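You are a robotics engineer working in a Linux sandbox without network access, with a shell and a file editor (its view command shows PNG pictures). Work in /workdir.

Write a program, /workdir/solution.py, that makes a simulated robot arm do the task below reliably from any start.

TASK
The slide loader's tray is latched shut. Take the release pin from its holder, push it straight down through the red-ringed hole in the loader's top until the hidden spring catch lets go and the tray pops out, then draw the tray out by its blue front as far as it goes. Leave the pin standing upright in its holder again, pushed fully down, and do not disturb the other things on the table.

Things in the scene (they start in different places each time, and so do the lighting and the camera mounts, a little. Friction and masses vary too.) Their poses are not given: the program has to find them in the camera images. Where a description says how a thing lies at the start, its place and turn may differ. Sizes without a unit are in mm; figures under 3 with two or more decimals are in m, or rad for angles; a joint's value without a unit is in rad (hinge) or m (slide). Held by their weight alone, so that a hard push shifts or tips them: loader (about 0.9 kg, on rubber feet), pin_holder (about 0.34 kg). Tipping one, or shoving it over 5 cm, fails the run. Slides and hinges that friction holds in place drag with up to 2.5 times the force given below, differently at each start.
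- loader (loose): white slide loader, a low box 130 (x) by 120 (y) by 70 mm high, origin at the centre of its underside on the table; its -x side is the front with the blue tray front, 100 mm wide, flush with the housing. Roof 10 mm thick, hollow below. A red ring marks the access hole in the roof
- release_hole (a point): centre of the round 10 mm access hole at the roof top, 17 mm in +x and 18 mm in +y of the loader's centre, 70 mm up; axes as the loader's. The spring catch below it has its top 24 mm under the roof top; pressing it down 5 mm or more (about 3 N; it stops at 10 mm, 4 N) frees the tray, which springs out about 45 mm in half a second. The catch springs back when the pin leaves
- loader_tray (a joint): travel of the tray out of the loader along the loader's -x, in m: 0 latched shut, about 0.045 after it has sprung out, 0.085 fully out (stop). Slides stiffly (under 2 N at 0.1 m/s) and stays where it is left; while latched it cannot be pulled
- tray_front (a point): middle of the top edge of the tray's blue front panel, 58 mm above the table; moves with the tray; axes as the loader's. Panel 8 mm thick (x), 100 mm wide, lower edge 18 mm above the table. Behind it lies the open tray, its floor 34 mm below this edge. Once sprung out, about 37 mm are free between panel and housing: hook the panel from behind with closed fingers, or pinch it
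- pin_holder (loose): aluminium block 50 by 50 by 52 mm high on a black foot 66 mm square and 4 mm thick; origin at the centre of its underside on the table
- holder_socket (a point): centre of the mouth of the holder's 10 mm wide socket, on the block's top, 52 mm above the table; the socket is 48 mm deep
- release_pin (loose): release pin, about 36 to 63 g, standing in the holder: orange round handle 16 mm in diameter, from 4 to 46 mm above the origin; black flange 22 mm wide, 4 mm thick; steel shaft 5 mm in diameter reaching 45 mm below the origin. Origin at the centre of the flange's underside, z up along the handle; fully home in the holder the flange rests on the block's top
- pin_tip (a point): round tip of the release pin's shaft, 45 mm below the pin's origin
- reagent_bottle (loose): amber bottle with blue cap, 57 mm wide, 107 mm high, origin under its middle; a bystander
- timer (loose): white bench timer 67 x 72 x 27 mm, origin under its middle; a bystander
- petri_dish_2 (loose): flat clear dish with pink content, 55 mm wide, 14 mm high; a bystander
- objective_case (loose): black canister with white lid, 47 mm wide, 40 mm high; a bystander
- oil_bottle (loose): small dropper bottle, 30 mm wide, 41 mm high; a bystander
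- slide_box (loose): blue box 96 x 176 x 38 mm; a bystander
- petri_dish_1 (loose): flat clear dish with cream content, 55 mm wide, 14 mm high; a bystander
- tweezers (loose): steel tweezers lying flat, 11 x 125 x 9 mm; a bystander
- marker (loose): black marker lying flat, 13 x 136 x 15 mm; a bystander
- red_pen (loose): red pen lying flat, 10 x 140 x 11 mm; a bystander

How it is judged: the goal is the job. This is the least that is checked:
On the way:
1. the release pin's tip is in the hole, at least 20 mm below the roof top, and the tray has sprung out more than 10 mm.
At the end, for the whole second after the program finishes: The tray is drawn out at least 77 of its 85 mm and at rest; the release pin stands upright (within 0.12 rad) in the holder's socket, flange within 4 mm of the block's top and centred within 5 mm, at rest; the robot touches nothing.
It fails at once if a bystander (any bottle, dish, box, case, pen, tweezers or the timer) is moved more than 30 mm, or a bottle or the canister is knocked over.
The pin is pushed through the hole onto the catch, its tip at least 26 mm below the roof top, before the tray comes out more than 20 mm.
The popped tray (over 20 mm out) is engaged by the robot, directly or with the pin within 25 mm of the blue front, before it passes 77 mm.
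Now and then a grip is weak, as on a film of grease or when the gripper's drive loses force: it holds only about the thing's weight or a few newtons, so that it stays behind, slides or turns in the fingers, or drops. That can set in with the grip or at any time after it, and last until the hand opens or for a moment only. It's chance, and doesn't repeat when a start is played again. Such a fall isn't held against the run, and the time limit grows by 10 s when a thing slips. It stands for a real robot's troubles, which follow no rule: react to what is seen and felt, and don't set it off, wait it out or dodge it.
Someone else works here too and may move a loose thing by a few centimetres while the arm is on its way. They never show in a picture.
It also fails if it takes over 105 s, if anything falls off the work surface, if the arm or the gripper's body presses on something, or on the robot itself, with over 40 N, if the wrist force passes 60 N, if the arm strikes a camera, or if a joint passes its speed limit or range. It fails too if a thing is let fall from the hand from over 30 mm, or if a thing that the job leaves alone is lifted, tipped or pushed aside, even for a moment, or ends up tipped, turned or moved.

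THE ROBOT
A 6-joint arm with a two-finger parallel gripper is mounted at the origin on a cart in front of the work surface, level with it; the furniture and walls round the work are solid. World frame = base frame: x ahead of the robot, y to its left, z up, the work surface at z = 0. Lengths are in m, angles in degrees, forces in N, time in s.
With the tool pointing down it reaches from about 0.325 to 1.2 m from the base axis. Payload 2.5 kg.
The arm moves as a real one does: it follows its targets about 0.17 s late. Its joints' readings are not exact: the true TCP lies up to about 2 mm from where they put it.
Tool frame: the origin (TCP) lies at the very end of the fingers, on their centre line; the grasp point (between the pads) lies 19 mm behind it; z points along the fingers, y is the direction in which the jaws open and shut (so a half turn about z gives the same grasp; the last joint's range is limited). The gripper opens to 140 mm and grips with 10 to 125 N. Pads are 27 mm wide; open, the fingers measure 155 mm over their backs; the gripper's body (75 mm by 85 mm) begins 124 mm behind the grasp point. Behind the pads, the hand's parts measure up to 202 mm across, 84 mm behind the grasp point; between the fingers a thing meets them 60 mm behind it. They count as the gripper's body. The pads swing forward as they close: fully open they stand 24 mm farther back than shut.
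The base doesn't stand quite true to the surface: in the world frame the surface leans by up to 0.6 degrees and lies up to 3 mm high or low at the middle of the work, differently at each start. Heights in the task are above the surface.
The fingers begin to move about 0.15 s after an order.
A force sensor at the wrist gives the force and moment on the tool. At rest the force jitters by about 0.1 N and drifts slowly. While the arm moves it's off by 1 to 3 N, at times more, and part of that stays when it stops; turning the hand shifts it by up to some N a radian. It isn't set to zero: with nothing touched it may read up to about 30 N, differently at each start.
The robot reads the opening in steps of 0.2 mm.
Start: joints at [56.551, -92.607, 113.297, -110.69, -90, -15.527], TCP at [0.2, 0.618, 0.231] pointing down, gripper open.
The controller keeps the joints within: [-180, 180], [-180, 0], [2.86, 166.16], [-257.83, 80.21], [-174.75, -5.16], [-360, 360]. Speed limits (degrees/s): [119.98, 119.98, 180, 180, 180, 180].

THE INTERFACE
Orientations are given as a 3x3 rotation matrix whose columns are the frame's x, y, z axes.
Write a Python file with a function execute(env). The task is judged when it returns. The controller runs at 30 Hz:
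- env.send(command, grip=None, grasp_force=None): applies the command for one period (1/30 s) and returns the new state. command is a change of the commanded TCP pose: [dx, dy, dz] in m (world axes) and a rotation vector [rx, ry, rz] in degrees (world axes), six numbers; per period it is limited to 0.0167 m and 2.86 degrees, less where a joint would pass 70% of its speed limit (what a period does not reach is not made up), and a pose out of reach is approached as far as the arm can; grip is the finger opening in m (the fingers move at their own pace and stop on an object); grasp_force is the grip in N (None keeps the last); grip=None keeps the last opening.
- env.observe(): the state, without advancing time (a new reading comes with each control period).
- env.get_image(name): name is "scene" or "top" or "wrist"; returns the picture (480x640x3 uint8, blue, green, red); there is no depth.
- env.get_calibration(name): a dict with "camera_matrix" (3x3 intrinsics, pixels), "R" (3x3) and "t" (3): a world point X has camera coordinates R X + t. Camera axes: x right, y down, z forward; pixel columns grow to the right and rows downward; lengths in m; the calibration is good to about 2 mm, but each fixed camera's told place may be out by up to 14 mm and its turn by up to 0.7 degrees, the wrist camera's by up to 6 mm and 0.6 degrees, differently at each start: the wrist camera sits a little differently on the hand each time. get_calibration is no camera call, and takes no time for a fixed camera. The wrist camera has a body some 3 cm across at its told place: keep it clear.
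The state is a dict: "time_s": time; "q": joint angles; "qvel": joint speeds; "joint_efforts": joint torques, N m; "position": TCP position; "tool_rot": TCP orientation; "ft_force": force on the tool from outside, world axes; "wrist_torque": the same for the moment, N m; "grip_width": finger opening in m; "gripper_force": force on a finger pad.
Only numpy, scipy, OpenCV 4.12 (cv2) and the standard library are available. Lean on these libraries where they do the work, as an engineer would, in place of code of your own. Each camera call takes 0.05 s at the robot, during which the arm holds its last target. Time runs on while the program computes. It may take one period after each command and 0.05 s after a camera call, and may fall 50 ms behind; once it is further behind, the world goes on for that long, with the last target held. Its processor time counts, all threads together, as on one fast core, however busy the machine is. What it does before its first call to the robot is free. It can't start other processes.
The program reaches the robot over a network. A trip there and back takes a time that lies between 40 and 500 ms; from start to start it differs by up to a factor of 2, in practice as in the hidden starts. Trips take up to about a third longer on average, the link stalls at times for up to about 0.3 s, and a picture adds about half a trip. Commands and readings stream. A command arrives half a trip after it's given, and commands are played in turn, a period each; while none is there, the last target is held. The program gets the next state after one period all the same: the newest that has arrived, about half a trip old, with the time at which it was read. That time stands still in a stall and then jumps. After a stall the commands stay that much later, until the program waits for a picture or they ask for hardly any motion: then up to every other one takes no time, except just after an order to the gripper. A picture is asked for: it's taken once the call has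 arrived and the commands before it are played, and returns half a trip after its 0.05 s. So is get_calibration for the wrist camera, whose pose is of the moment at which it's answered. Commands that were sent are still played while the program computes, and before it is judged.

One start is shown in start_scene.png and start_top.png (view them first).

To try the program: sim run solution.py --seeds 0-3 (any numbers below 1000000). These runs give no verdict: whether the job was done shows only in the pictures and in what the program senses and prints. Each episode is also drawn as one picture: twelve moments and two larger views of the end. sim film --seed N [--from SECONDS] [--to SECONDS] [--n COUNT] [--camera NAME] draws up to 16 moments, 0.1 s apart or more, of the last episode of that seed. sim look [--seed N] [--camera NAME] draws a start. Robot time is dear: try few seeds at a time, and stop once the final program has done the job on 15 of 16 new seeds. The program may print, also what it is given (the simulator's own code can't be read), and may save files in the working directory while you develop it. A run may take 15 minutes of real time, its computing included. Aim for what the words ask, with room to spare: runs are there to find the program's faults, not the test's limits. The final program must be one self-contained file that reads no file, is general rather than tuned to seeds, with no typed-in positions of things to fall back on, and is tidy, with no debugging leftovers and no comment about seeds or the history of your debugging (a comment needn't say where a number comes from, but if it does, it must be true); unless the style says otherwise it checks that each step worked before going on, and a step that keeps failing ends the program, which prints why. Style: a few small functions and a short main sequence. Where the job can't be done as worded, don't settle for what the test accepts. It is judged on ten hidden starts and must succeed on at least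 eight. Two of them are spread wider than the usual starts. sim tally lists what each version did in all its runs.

View /workdir/start_scene.png

View /workdir/start_top.png

```bash
cd /workdir; ls -la; sim --help; sim run --help; sim look --help; sim film --help; nproc; python3 -V
```

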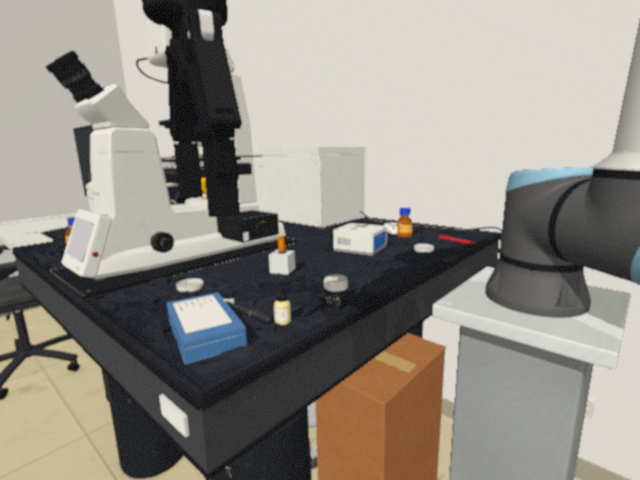

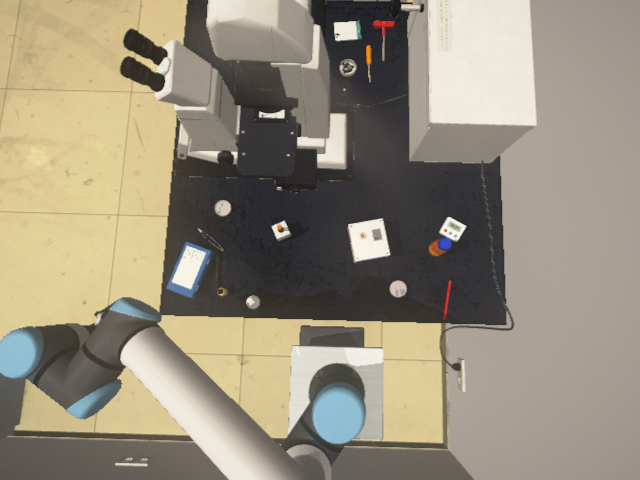

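```text
total 852
drwxr-xr-x  3 agent agent   4096 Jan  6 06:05 .
drwxr-xr-x 23 root  root    4096 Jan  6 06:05 ..
drwxr-xr-x  2 agent agent   4096 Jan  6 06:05 pics
-rw-r--r--  1 agent agent 463597 Jan  1  1970 start_scene.png
-rw-r--r--  1 agent agent 391020 Jan  1  1970 start_top.png
usage: sim [-h] {run,look,film,tally} ...

positional arguments:
  {run,look,film,tally}

options:
  -h, --help            show this help message and exit
usage: sim run [-h] [--seeds SEEDS] [--film] program

positional arguments:
  program

options:
  -h, --help     show this help message and exit
  --seeds SEEDS
  --film
usage: sim look [-h] [--seed SEED] [--camera CAMERA]

options:
  -h, --help       show this help message and exit
  --seed SEED
  --camera CAMERA
usage: sim film [-h] [--seed SEED] [--from START] [--to STOP] [--n N]
                [--camera CAMERA]

options:
  -h, --help       show this help message and exit
  --seed SEED
  --from START
  --to STOP
  --n N
  --camera CAMERA
4
Python 3.13.15
```

```bash
cd /workdir; for s in 1 2 3 4 5 6; do sim look --seed $s --camera top; done; sim look --seed 1 --camera wrist; ls pics; sim tally
```

```text
picture: /workdir/pics/look_1.png
picture: /workdir/pics/look_2.png
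picture: /workdir/pics/look_3.png
picture: /workdir/pics/look_4.png
picture: /workdir/pics/look_5.png
picture: /workdir/pics/look_6.png
picture: /workdir/pics/look_7.png
look_1.png
look_2.png
look_3.png
look_4.png
look_5.png
look_6.png
look_7.png
no runs yet
```

```bash
cd /workdir; python3 -c "
import cv2,numpy as np
ims=[cv2.imread(f'pics/look_{i}.png') for i in range(1,8)]
print([i.shape for i in ims])
cv2.imwrite('m.png',np.vstack([np.hstack(ims[0:3]),np.hstack(ims[3:6])]))"
```

View /workdir/m.png

View /workdir/pics/look_7.png

```text
[(480, 640, 3), (480, 640, 3), (480, 640, 3), (480, 640, 3), (480, 640, 3), (480, 640, 3), (480, 640, 3)]
```

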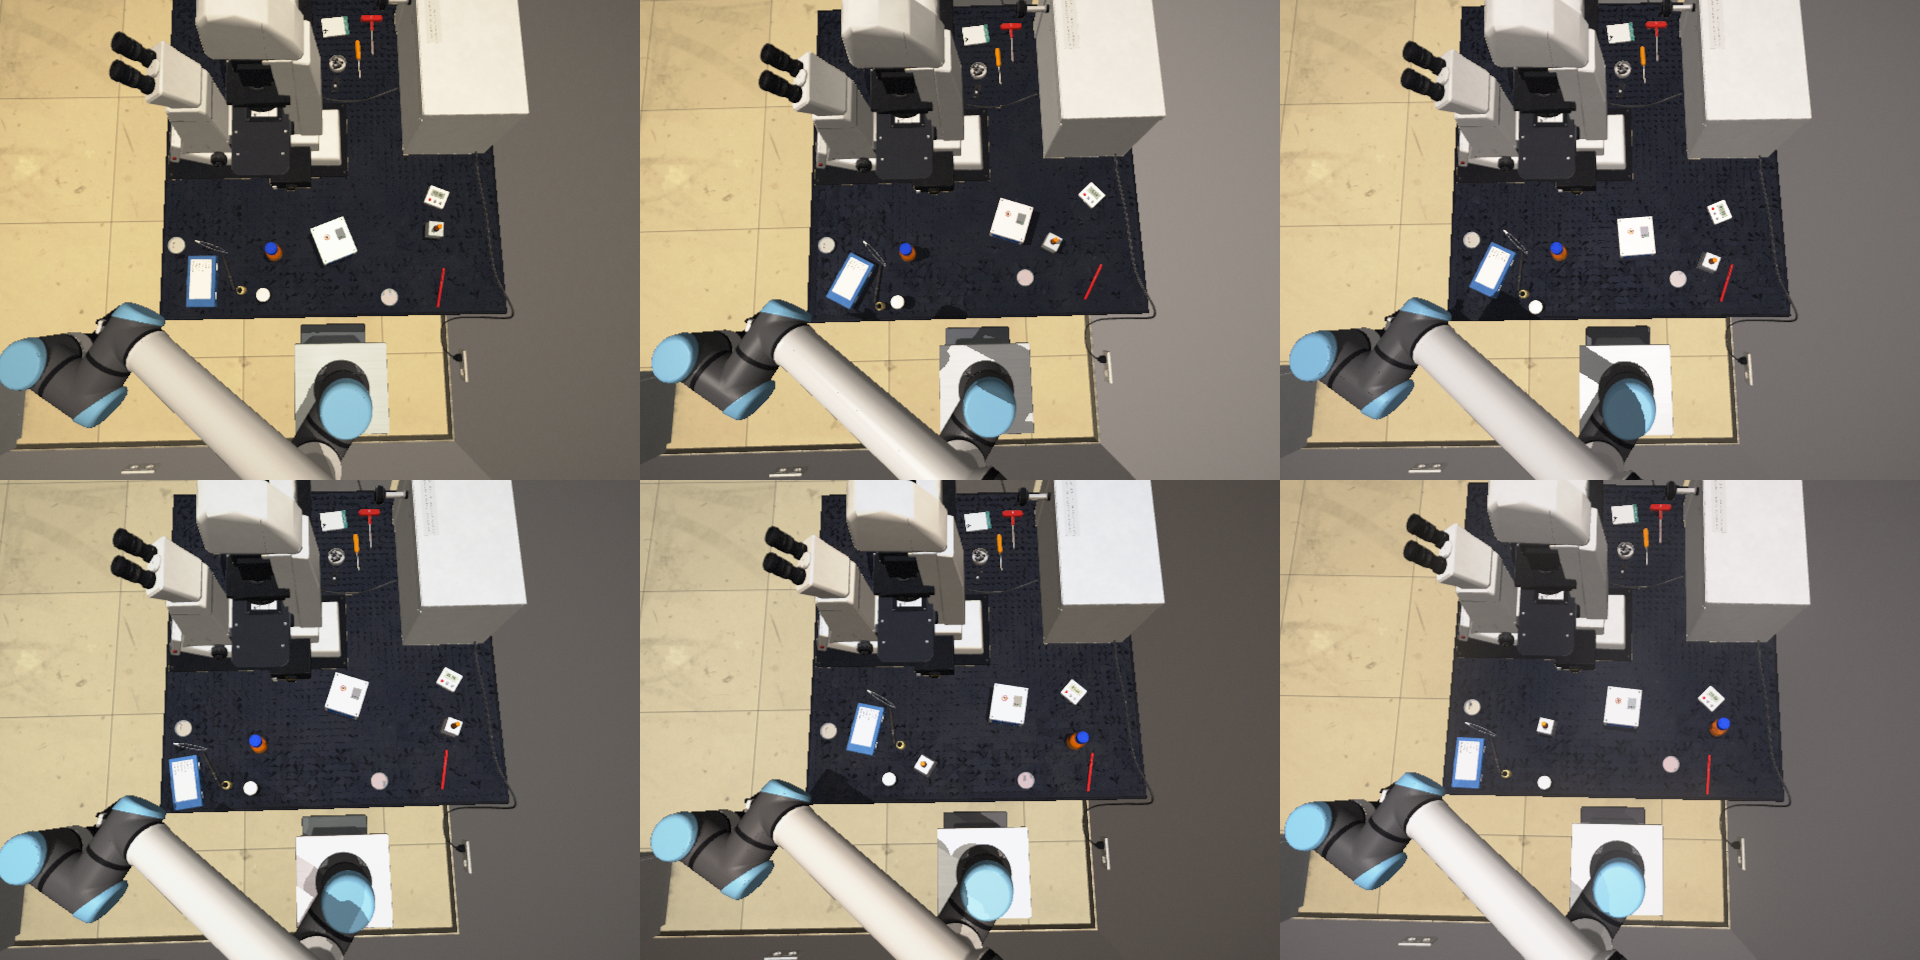

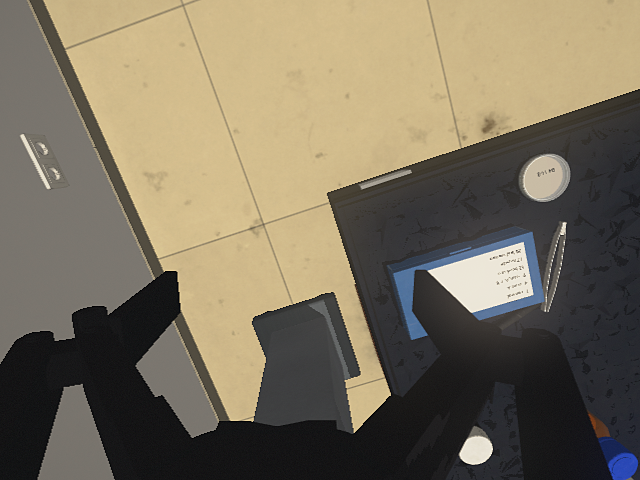

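```bash
cd /workdir; mkdir -p d; cat > e0.py <<'E'
import numpy as np, cv2, pickle, time
np.set_printoptions(precision=4,suppress=True)
def execute(env):
    s=env.observe(); print(s)
    for n in ['top','scene','wrist']:
        c=env.get_calibration(n); print(n,c, -np.array(c['R']).T@c['t'], env.observe()['time_s'])
        im=env.get_image(n); print(env.observe()['time_s'])
        pickle.dump((im,c),open(f'd/e0_{n}.pkl','wb'))
    R=np.array(s['tool_rot']);p=np.array(s['position'])
    Rc=np.array(c['R']);C=-Rc.T@c['t']
    print(R.T@Rc.T, R.T@(C-p))
    for i in range(40):
        s=env.send([0,0,0.002*(i<10),0,0,0],grip=0.03); print(round(s['time_s'],3),np.array(s['position']),np.array(s['ft_force']),s['grip_width'],s['gripper_force'])
E
sim run e0.py --seeds 1
```

```text
seed 1: ran (3.36 s)
  peaks (forces smoothed over 0.04 s; joint_speed as a share of its limit): {'wrist_N': 0.66, 'joint_speed': 0.03}
  printed:
    {'time_s': 0.0, 'q': array([  56.5512,  -92.6065,  113.2969, -110.6907,  -89.9999,  -15.5265]), 'qvel': array([-0.0248,  0.0135, -0.1007, -0.0008,  0.1001,  0.0856]), 'joint_efforts': array([ -0.4241, -39.7216, -44.7858,  -4.2914,  -0.0063,   0.0196]), 'position': array([0.2   , 0.6185, 0.2312]), 'tool_rot': array([[ 0.3077,  0.9515,  0.    ],
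           [ 0.9515, -0.3077,  0.    ],
           [ 0.    , -0.    , -1.    ]]), 'ft_force': array([ 1.1514, -7.1628, -3.2721]), 'wrist_torque': array([-0.0737,  0.0305, -0.081 ]), 'gripper_force': 0.0, 'grip_width': 0.13991900000000002}
    top {'camera_matrix': array([[384.0149,   0.    , 322.9057],
           [  0.    , 384.0149, 245.7327],
           [  0.    ,   0.    ,   1.    ]]), 'R': array([[-0.0189, -0.9998, -0.0005],
           [-0.9913,  0.0188, -0.1306],
           [ 0.1306, -0.0019, -0.9914]]), 't': array([0.0792, 0.476 , 1.3112])} [0.3021 0.0728 1.3621] 0.0
    0.15
    scene {'camera_matrix': array([[366.3307,   0.    , 324.6164],
           [  0.    , 366.3307, 241.7996],
           [  0.    ,   0.    ,   1.    ]]), 'R': array([[-0.7418, -0.6706, -0.0014],
           [-0.1606,  0.1798, -0.9705],
           [ 0.6511, -0.7197, -0.2411]]), 't': array([0.4412, 0.1245, 0.7501])} [-0.1412  0.8133  0.3023] 0.15
    0.3333
    wrist {'camera_matrix': array([[352.3283,   0.    , 311.2426],
           [  0.    , 352.3283, 239.442 ],
           [  0.    ,   0.    ,   1.    ]]), 'R': array([[ 0.9512, -0.3085,  0.0002],
           [-0.3006, -0.9269,  0.2246],
           [-0.0691, -0.2137, -0.9744]]), 't': array([-0.0056,  0.6042,  0.6062])} [0.2288 0.6879 0.455 ] 0.4333
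    0.6333
    [[-0.0008 -0.9744 -0.2246]
     [ 1.     -0.0008  0.0001]
     [-0.0002 -0.2246  0.9744]] [ 0.0749  0.006  -0.2238]
    0.667 [0.2    0.6185 0.2312] [ 1.0738 -7.1034 -3.2719] 0.13991900000000002 0.0
    0.7 [0.2    0.6185 0.2312] [ 1.1587 -7.0212 -3.2399] 0.13991900000000002 0.0
    0.733 [0.2    0.6185 0.2312] [ 1.1389 -7.1332 -3.2729] 0.13991900000000002 0.0
    0.767 [0.2    0.6185 0.2312] [ 1.2062 -7.0755 -3.261 ] 0.13991900000000002 0.0
    0.8 [0.2    0.6184 0.2313] [ 1.1362 -7.2198 -3.7222] 0.13991900000000002 0.0
    0.825 [0.2    0.6184 0.2315] [ 1.0385 -7.1493 -3.9799] 0.13991900000000002 0.0
    0.867 [0.2    0.6184 0.2325] [ 1.0523 -7.0865 -4.0441] 0.13991900000000002 0.0
    0.9 [0.2    0.6184 0.2336] [ 1.1706 -6.8835 -3.9946] 0.136026 0.0
    0.933 [0.2    0.6184 0.2351] [ 0.8131 -6.9289 -4.1875] 0.128011 0.0
    0.958 [0.2    0.6184 0.2362] [ 1.6098 -7.0393 -4.249 ] 0.121828 0.0
    0.992 [0.2    0.6184 0.238 ] [ 1.2554 -7.2543 -3.6773] 0.113584 0.0
    1.025 [0.2    0.6185 0.2398] [ 0.8881 -7.2444 -3.7071] 0.10511100000000001 0.0
    1.067 [0.2    0.6185 0.2422] [ 0.6363 -7.2127 -3.5511] 0.094806 0.0
    1.092 [0.2    0.6185 0.2436] [ 0.6134 -6.7679 -3.4802] 0.088394 0.0
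    1.133 [0.2001 0.6185 0.2459] [ 0.7478 -6.9343 -3.3043] 0.078089 0.0
    1.158 [0.2001 0.6185 0.2472] [ 0.6919 -7.3701 -3.5198] 0.071906 0.0
    1.2 [0.2001 0.6186 0.2487] [ 1.1622 -7.0279 -3.0814] 0.061372 0.0
    1.233 [0.2001 0.6186 0.2495] [ 1.0317 -6.9453 -2.9354] 0.053128 0.0
    1.267 [0.2001 0.6186 0.2501] [ 1.2789 -6.9367 -2.9138] 0.044655 0.0
    1.292 [0.2001 0.6186 0.2504] [ 1.1729 -7.0327 -2.8129] 0.038472 0.0
    1.325 [0.2001 0.6186 0.2507] [ 1.1671 -6.9352 -2.9978] 0.031373 0.0
    1.358 [0.2001 0.6185 0.2509] [ 1.2569 -7.1136 -3.1096] 0.030228 0.0
    1.4 [0.2001 0.6185 0.251 ] [ 1.2318 -7.0981 -3.12  ] 0.029999 0.0
    1.433 [0.2    0.6185 0.2511] [ 1.471  -6.9797 -3.3835] 0.029999 0.0
    1.458 [0.2001 0.6185 0.2511] [ 1.258  -6.9743 -3.1977] 0.029999 0.0
    1.492 [0.2001 0.6185 0.2512] [ 1.1716 -7.0298 -3.1642] 0.029999 0.0
    1.533 [0.2    0.6185 0.2512] [ 1.1132 -7.0869 -3.1618] 0.029999 0.0
    1.558 [0.2001 0.6185 0.2512] [ 1.0586 -7.1657 -3.1597] 0.029999 0.0
    1.6 [0.2    0.6185 0.2512] [ 1.1008 -7.1239 -3.2698] 0.029999 0.0
    1.633 [0.2    0.6185 0.2512] [ 1.1831 -6.9619 -3.2046] 0.029999 0.0
    1.667 [0.2    0.6185 0.2512] [ 1.2124 -7.1051 -3.1587] 0.029999 0.0
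    1.7 [0.2    0.6185 0.2512] [ 1.1964 -7.0821 -3.2801] 0.029999 0.0
    1.725 [0.2    0.6185 0.2512] [ 1.1685 -7.1541 -3.2249] 0.029999 0.0
    1.758 [0.2    0.6185 0.2512] [ 1.1278 -7.1438 -3.2184] 0.029999 0.0
    1.8 [0.2    0.6185 0.2512] [ 1.1816 -7.1884 -3.101 ] 0.029999 0.0
    1.833 [0.2    0.6185 0.2512] [ 1.1785 -7.17   -3.3251] 0.029999 0.0
    1.858 [0.2    0.6185 0.2512] [ 1.1981 -7.11   -3.1976] 0.029999 0.0
    1.892 [0.2    0.6185 0.2512] [ 1.239  -7.1149 -3.2431] 0.029999 0.0
    1.933 [0.2    0.6185 0.2512] [ 1.2146 -7.1684 -3.2965] 0.029999 0.0
    1.967 [0.2    0.6185 0.2512] [ 1.1455 -7.0976 -3.2338] 0.029999 0.0
seed 1 drawn, picture: /workdir/pics/film_1_1.png
1 run
```

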